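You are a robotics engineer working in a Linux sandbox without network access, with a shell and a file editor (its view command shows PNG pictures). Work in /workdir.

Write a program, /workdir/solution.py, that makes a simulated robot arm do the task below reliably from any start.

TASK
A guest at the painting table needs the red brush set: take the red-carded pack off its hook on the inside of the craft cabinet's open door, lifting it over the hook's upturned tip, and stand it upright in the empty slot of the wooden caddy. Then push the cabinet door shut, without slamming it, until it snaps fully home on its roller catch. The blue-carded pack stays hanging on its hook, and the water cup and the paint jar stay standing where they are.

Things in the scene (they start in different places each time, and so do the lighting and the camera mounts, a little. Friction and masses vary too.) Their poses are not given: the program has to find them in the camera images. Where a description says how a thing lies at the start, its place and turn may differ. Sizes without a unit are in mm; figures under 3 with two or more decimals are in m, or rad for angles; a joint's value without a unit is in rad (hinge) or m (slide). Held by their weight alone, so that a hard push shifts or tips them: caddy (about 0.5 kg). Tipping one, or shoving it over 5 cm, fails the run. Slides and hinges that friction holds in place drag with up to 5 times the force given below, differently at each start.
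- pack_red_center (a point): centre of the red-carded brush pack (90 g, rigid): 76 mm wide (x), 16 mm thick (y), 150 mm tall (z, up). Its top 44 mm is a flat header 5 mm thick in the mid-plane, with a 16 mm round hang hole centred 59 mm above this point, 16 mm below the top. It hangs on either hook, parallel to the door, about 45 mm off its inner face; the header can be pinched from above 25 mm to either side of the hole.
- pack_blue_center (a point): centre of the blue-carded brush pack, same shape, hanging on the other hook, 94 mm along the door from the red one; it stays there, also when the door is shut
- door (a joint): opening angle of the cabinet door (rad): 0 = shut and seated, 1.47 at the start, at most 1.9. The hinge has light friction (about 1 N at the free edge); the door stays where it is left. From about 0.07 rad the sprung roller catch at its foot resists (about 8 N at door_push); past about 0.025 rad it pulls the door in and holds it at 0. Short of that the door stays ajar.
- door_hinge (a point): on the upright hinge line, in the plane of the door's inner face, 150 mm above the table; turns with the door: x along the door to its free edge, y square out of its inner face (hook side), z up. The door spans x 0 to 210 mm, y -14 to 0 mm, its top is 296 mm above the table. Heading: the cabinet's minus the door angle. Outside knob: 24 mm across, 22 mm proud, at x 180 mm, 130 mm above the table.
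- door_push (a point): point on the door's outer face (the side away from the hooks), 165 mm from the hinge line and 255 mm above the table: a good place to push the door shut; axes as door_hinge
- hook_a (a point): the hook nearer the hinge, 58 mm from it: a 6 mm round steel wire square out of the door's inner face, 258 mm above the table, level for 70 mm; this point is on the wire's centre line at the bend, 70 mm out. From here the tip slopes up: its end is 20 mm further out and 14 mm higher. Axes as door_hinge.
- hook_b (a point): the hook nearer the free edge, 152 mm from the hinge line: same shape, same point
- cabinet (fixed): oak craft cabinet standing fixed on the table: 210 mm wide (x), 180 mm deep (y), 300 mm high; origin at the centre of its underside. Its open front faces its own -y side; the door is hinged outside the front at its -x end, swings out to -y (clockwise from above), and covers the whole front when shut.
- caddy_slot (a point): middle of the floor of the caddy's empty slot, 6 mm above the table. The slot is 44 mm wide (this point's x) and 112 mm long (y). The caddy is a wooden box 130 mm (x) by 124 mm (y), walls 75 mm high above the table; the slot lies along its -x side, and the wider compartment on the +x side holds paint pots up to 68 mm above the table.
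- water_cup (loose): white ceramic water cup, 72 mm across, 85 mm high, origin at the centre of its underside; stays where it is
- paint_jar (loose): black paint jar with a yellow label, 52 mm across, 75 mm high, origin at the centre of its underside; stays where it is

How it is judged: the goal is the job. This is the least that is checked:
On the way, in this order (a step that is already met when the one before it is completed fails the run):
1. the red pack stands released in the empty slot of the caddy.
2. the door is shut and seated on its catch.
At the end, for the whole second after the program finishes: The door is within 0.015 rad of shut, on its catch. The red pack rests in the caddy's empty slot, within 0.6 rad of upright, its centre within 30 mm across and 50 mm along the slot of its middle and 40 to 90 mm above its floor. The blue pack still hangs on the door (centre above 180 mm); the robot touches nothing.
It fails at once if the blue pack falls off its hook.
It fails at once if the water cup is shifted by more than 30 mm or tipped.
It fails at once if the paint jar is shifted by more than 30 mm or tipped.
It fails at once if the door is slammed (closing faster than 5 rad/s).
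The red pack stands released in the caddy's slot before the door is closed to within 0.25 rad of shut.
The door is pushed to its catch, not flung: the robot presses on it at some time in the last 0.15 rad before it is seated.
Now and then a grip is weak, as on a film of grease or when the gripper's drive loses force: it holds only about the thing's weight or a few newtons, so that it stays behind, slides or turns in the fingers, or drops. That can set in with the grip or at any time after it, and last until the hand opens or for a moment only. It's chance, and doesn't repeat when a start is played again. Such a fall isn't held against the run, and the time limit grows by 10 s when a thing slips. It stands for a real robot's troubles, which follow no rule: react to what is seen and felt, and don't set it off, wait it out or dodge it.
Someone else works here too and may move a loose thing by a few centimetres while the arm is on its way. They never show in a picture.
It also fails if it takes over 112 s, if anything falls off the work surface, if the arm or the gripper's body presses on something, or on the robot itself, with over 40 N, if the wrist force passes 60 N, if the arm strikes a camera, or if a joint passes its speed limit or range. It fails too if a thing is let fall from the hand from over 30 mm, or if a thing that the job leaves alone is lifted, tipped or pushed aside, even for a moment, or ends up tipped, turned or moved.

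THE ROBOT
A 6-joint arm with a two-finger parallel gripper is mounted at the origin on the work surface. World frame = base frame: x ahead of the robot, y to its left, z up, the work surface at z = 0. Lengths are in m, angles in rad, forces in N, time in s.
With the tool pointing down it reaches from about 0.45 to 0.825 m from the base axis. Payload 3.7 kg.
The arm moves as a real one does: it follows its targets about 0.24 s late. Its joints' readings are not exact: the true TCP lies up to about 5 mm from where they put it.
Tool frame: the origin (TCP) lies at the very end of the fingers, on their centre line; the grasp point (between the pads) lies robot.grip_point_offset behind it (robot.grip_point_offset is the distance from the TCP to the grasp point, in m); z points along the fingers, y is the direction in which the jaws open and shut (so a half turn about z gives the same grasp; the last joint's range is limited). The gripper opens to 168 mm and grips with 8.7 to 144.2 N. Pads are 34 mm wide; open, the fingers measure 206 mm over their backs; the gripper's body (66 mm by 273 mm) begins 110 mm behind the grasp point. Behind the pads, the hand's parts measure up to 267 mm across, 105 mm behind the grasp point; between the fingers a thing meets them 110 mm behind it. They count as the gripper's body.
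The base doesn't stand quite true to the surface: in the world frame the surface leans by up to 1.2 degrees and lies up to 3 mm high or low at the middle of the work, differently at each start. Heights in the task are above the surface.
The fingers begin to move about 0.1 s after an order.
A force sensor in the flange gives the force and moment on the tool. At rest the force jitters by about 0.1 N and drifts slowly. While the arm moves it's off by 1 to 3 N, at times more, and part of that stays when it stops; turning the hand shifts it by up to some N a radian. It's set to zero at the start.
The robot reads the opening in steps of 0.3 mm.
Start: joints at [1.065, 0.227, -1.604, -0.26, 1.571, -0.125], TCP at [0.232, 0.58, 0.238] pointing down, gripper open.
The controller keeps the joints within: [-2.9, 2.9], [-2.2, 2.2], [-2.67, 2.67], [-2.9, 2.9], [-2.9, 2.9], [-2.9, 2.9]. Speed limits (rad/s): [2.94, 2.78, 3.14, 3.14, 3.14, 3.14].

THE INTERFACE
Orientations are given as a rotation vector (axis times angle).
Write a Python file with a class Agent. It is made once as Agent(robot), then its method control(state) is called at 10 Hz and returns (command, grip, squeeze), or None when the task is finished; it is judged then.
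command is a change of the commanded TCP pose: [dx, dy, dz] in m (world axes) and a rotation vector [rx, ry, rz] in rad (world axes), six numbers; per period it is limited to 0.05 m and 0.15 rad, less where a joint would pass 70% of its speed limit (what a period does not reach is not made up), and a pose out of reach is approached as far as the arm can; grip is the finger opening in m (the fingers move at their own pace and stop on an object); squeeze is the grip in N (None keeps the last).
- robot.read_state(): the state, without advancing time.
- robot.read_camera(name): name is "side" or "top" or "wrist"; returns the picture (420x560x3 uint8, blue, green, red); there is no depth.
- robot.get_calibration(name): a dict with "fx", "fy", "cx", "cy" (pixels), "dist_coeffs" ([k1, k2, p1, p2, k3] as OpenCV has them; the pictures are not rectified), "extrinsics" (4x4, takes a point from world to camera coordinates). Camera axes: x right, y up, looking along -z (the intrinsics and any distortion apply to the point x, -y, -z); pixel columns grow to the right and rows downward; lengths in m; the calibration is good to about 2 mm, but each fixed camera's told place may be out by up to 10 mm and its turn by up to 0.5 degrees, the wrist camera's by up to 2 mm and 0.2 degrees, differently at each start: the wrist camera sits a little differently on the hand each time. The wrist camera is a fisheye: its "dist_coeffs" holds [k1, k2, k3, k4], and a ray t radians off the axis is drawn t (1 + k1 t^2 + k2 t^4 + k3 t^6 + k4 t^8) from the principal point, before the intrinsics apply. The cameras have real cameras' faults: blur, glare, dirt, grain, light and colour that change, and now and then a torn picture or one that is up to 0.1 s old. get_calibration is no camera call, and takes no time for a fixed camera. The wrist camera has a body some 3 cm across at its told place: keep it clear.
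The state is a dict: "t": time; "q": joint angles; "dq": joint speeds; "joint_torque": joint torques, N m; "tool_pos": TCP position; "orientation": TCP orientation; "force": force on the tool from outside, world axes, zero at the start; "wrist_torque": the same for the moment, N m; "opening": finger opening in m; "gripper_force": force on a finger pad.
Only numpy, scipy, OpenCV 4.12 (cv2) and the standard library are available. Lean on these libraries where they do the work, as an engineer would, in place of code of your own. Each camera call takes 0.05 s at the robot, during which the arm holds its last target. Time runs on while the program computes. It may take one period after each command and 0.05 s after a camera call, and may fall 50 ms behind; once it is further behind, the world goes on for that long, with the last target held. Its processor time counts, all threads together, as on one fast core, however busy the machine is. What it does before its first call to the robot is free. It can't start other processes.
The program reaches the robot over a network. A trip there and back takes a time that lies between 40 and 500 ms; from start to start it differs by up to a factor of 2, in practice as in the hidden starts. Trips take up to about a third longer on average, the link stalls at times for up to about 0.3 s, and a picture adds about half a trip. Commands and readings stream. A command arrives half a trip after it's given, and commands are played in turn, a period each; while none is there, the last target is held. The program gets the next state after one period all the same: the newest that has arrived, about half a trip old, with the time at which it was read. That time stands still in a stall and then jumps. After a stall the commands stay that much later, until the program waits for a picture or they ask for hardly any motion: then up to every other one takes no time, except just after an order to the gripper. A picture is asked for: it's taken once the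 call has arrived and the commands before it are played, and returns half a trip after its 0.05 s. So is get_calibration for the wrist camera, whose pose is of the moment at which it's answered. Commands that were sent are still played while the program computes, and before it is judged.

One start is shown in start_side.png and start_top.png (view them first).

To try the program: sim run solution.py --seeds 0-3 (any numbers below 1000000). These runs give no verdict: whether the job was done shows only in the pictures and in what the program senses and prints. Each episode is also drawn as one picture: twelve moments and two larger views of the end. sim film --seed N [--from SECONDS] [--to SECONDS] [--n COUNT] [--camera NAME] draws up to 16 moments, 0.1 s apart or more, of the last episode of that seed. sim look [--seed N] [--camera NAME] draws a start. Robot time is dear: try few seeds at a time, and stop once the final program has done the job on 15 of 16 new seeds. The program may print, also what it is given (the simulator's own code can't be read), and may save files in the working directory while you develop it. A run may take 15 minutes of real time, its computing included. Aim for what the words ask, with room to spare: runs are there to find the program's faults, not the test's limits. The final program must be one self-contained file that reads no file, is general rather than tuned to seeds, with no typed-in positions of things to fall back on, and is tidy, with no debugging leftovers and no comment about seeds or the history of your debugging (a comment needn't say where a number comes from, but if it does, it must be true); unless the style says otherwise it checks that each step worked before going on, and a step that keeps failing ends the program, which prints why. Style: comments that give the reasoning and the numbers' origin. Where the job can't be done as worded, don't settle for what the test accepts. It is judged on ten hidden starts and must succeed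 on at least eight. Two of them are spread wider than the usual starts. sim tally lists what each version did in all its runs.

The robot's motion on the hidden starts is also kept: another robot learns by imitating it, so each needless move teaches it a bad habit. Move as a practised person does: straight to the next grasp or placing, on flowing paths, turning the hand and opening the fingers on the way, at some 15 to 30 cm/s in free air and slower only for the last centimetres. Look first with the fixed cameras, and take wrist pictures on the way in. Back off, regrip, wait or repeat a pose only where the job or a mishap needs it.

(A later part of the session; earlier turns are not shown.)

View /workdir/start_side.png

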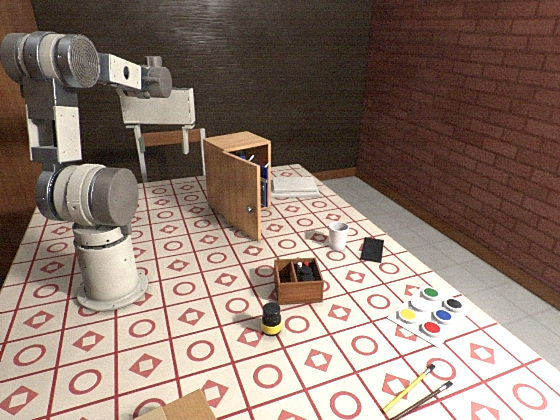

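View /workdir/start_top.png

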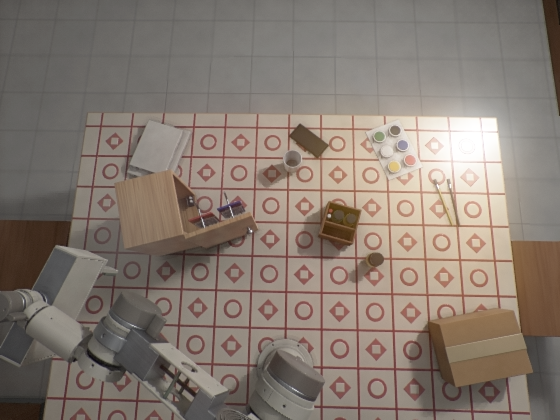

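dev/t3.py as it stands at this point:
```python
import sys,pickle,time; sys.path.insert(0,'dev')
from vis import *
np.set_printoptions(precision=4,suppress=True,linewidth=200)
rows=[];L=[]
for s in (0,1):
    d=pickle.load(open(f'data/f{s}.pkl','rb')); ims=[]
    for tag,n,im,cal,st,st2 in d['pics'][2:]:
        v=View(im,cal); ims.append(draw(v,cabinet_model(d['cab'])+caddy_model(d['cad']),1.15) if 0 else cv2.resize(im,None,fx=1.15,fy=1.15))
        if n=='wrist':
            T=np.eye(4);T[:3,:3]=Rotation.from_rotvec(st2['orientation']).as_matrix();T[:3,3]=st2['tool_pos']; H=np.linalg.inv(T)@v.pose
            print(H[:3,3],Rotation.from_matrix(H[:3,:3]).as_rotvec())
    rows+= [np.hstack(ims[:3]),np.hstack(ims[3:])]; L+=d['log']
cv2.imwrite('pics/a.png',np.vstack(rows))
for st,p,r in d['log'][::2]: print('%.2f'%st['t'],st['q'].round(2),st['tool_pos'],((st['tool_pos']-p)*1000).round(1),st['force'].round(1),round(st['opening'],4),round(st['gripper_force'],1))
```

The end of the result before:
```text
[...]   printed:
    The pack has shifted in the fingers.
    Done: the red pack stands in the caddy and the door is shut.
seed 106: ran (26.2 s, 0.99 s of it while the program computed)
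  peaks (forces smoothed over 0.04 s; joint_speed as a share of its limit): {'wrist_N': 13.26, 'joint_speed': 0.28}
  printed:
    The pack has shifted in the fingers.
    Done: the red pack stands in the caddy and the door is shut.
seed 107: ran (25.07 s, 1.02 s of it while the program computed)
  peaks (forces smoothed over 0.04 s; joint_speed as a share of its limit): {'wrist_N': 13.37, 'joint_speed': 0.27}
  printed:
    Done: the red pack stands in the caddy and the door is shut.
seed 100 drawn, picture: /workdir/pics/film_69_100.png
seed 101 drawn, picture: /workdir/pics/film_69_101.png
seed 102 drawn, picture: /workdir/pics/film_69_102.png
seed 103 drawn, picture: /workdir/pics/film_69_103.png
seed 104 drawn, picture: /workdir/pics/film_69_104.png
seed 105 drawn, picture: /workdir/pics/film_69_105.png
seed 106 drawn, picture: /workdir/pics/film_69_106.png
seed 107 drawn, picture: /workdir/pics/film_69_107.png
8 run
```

```bash
cd /workdir; sim run solution.py --seeds 108-115 | tee final2.txt | grep -v drawn; python3 - <<'E'
import cv2,numpy as np,re
for k in (1,2):
    ims=[]
    for s,f in re.findall(r'seed (\d+) drawn, picture: (\S+)',open(f'final{k}.txt').read()):
        im=cv2.imread(f); w=im[675:975,60:500]; t=cv2.resize(im[800:1000,720:1080],None,fx=1.5,fy=1.5,interpolation=cv2.INTER_CUBIC)
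        sd=cv2.resize(im[520:640,1010:1110],None,fx=2.5,fy=2.5,interpolation=cv2.INTER_CUBIC)
        r=np.hstack([w[:,100:],t[:,40:],sd]); cv2.putText(r,s,(5,25),0,.9,(0,255,0),2); ims.append(r)
    cv2.imwrite(f'pics/end{k}.png',np.vstack([np.hstack(ims[i:i+2]) for i in range(0,8,2)]))
E
```

View /workdir/pics/end1.png

View /workdir/pics/end2.png

```text
seed 108: ran (25.34 s, 1.05 s of it while the program computed)
  peaks (forces smoothed over 0.04 s; joint_speed as a share of its limit): {'wrist_N': 12.97, 'joint_speed': 0.32}; upsets: ['caddy was moved 27 mm at 11.6 s']
  printed:
    Done: the red pack stands in the caddy and the door is shut.
seed 109: ran (26.07 s, 1.02 s of it while the program computed)
  peaks (forces smoothed over 0.04 s; joint_speed as a share of its limit): {'wrist_N': 13.51, 'joint_speed': 0.26}
  printed:
    Done: the red pack stands in the caddy and the door is shut.
seed 110: ran (23.27 s, 1.03 s of it while the program computed)
  peaks (forces smoothed over 0.04 s; joint_speed as a share of its limit): {'wrist_N': 9.75, 'joint_speed': 0.28}
  printed:
    Done: the red pack stands in the caddy and the door is shut.
seed 111: ran (26.29 s, 0.99 s of it while the program computed)
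  peaks (forces smoothed over 0.04 s; joint_speed as a share of its limit): {'wrist_N': 12.25, 'joint_speed': 0.3}
  printed:
    Done: the red pack stands in the caddy and the door is shut.
seed 112: ran (25.97 s, 1.04 s of it while the program computed)
  peaks (forces smoothed over 0.04 s; joint_speed as a share of its limit): {'wrist_N': 13.32, 'joint_speed': 0.29}
  printed:
    Done: the red pack stands in the caddy and the door is shut.
seed 113: ran (23.27 s, 0.97 s of it while the program computed)
  peaks (forces smoothed over 0.04 s; joint_speed as a share of its limit): {'wrist_N': 12.58, 'joint_speed': 0.31}
  printed:
    Done: the red pack stands in the caddy and the door is shut.
seed 114: ran (24.67 s, 0.94 s of it while the program computed)
  peaks (forces smoothed over 0.04 s; joint_speed as a share of its limit): {'wrist_N': 11.16, 'joint_speed': 0.24}
  printed:
    Done: the red pack stands in the caddy and the door is shut.
seed 115: ran (26.01 s, 1.03 s of it while the program computed)
  peaks (forces smoothed over 0.04 s; joint_speed as a share of its limit): {'wrist_N': 16.93, 'joint_speed': 0.25}
  printed:
    The pack has shifted in the fingers.
    Done: the red pack stands in the caddy and the door is shut.
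8 run
```

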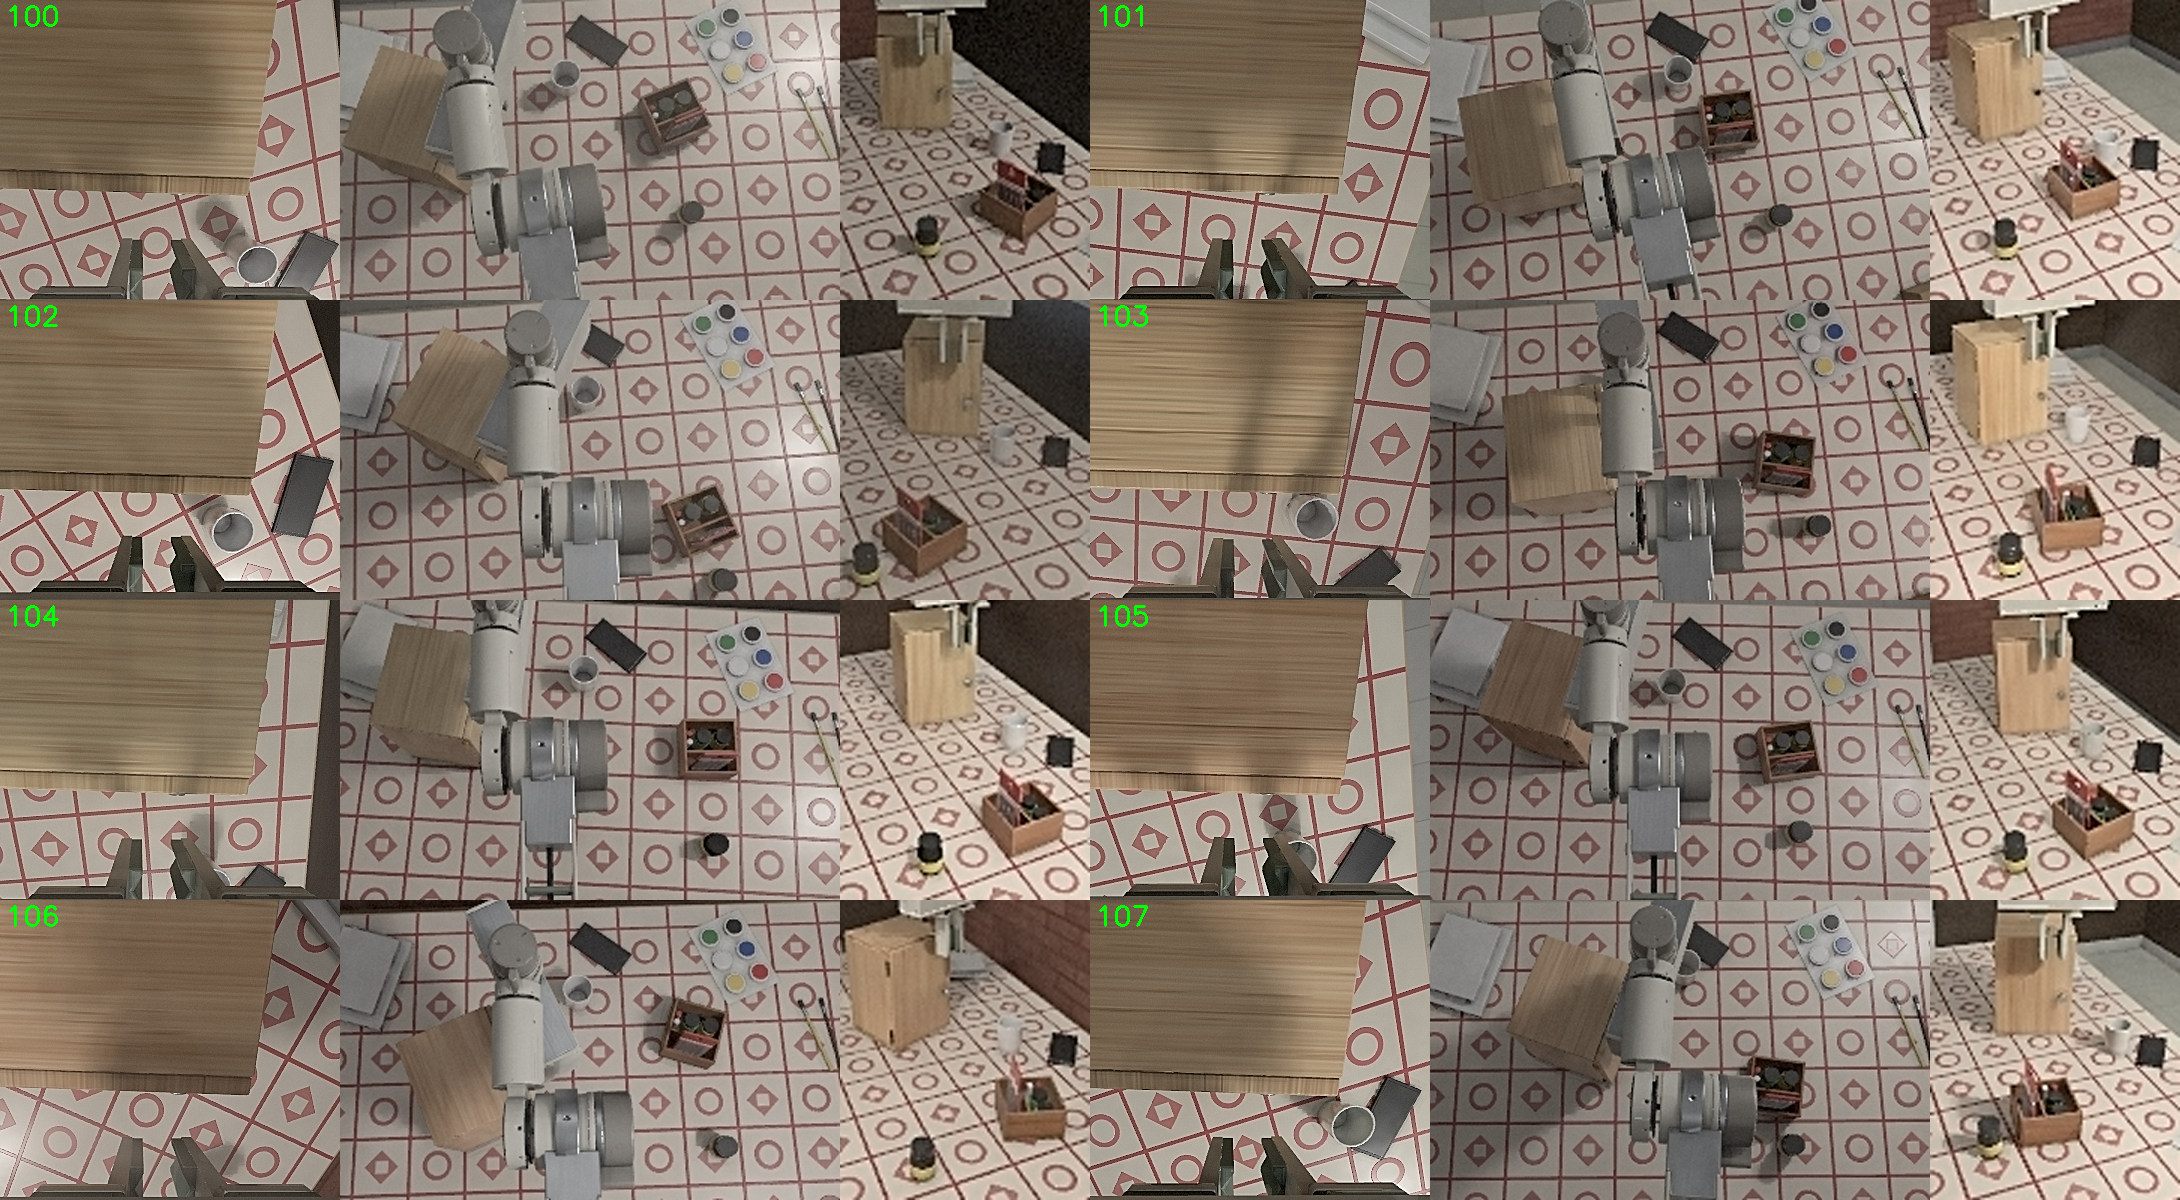

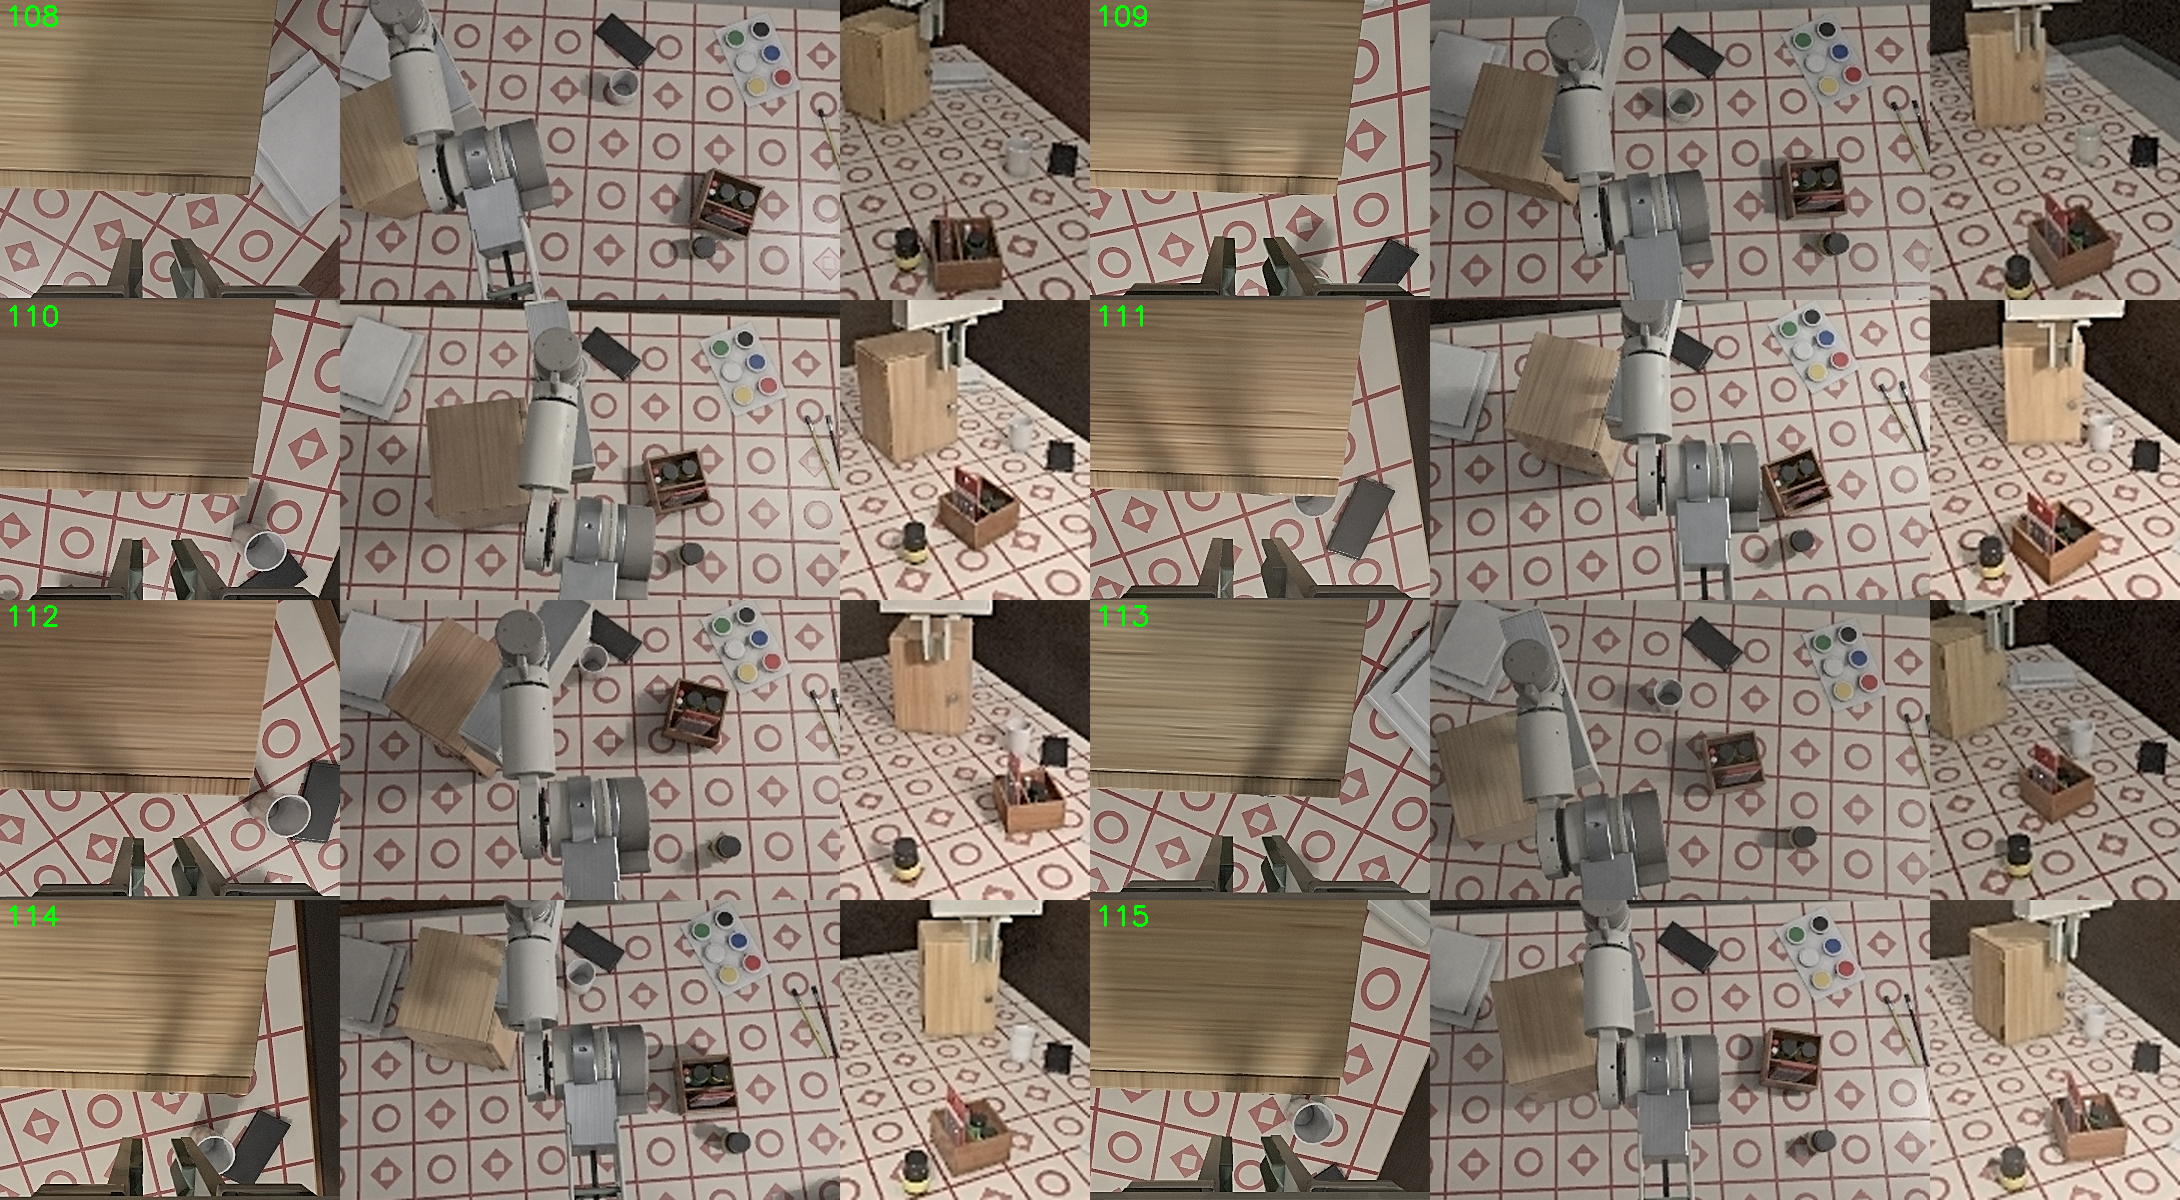

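```bash
cd /workdir; a=$(sim film --seed 105 --from 12.4 --to 16.6 --n 8 --camera wrist | awk '{print $2}'); b=$(sim film --seed 105 --from 21.5 --to 25 --n 8 --camera wrist | awk '{print $2}'); python3 -c "
import cv2,numpy as np,ast,re
cv2.imwrite('pics/a.png',cv2.resize(np.vstack([cv2.imread('$a'),cv2.imread('$b')]),None,fx=1.6,fy=1.6))
s=open('solution.py').read(); t=ast.parse(s)
names={n.id for n in ast.walk(t) if isinstance(n,ast.Name) and isinstance(n.ctx,ast.Store)}|{n.name for n in ast.walk(t) if isinstance(n,(ast.FunctionDef,ast.ClassDef))}
print('unused:',[n for n in names if len(re.findall(r'\b'+n+r'\b',s))<2])"; grep -nE 'print\(|open\(|seed|^import|^from' solution.py; sim tally | tail -8
```

View /workdir/pics/a.png

```text
unused: ['Agent']
8:import itertools
10:import cv2
11:import numpy as np
12:from scipy.interpolate import BPoly
13:from scipy.ndimage import gaussian_filter1d, uniform_filter1d
14:from scipy.optimize import least_squares
15:from scipy.spatial.transform import Rotation, Slerp
648:            print("Stopped:", reason)
659:        print("Done: the red pack stands in the caddy and the door is shut.")
816:            print("The pinch is not sound; taking it again.")
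909:                print("The pack has shifted in the fingers.")
1009:        print("The red pack is not in the hand; looking for it.")
1136:            print(f"The door is still {angle:.3f} rad ajar; pushing again.")
version 6, dev/dropped.py: 2 runs, on seeds 3-4; peak wrist force 7 N, highest fall 132 mm, largest shift of a thing to be left alone 0 mm
version 7, dev/dropped.py: 4 runs, on seeds 9-12; peak wrist force 8 N, highest fall 116 mm, largest shift of a thing to be left alone 0 mm
version 8, dev/dropped.py: 2 runs, on seeds 10-11; peak wrist force 33 N, highest fall 93 mm, largest shift of a thing to be left alone 0 mm
version 9, dev/logged.py: 2 runs, on seeds 2,9; peak wrist force 24 N, highest fall 0 mm, largest shift of a thing to be left alone 0 mm
version 10, dev/logged.py: 8 runs, on seeds 13-20; peak wrist force 42 N, highest fall 1 mm, largest shift of a thing to be left alone 0 mm
version 11, dev/dropped.py: 2 runs, on seeds 10-11; peak wrist force 13 N, highest fall 3 mm, largest shift of a thing to be left alone 0 mm
version 12, dev/logged.py: 5 runs, on seeds 19-23; peak wrist force 16 N, highest fall 1 mm, largest shift of a thing to be left alone 0 mm
version 13, solution.py as it stands: 16 runs, on seeds 100-115; peak wrist force 34 N, highest fall 2 mm, largest shift of a thing to be left alone 0 mm
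```

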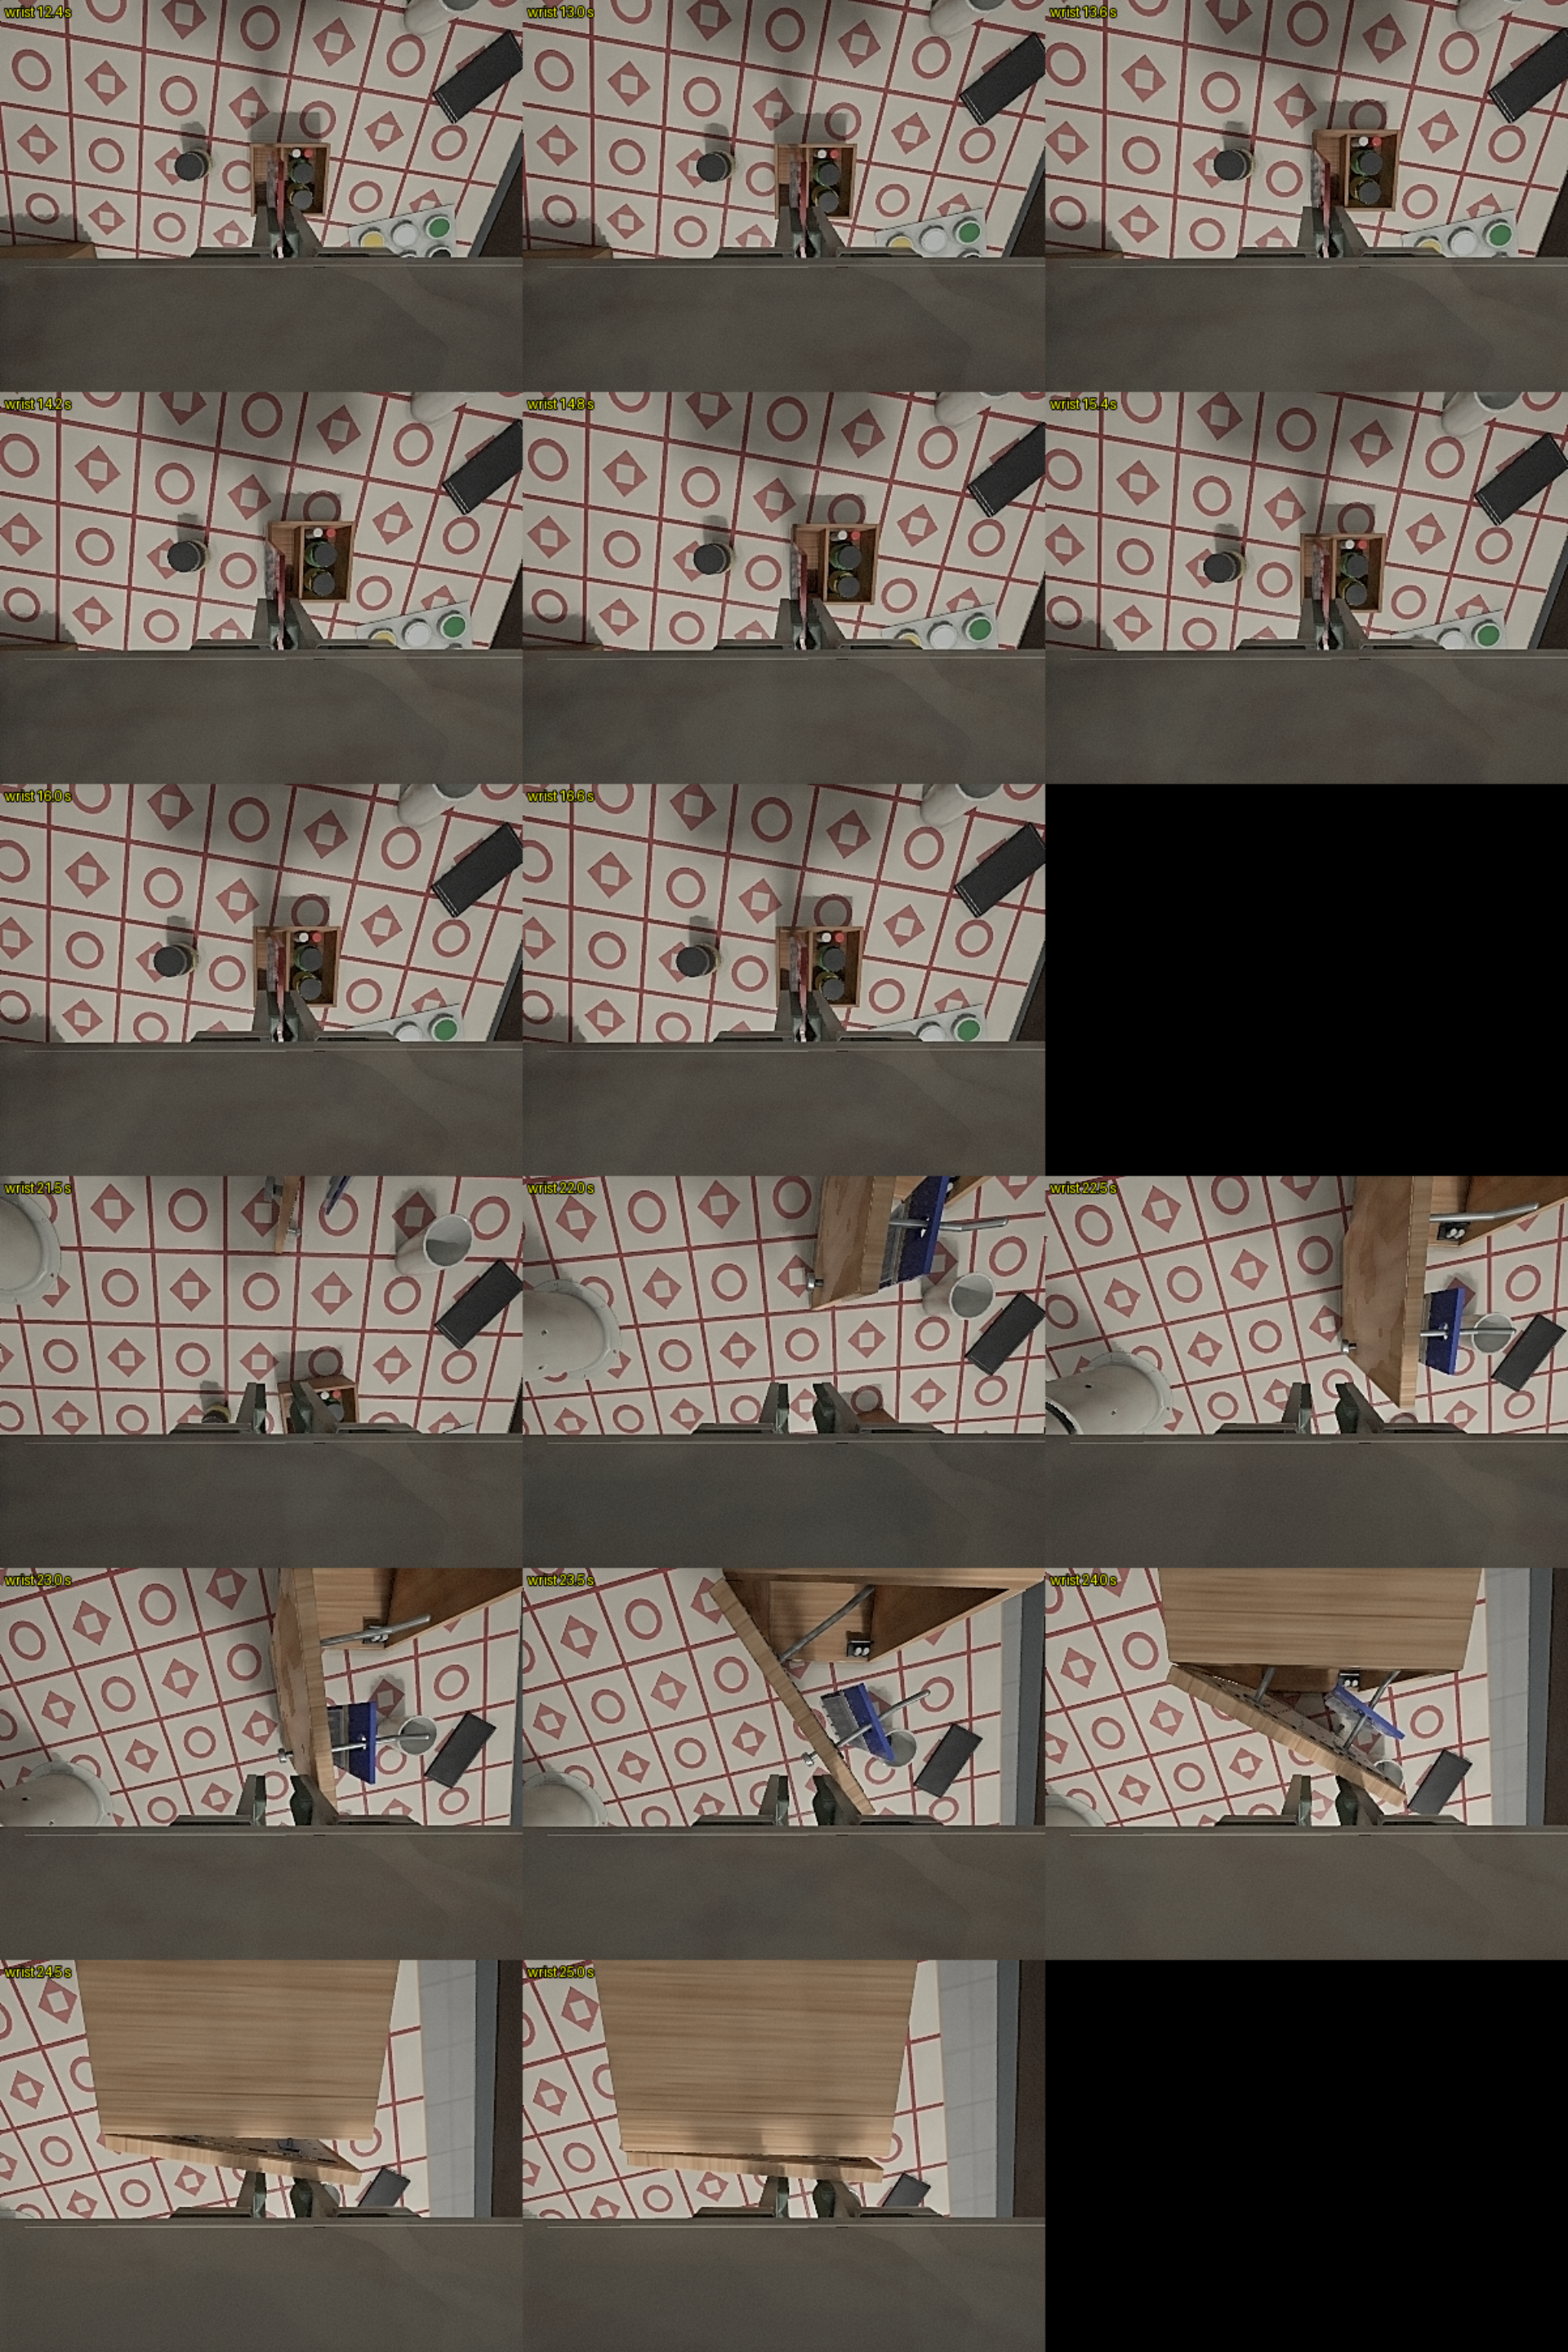

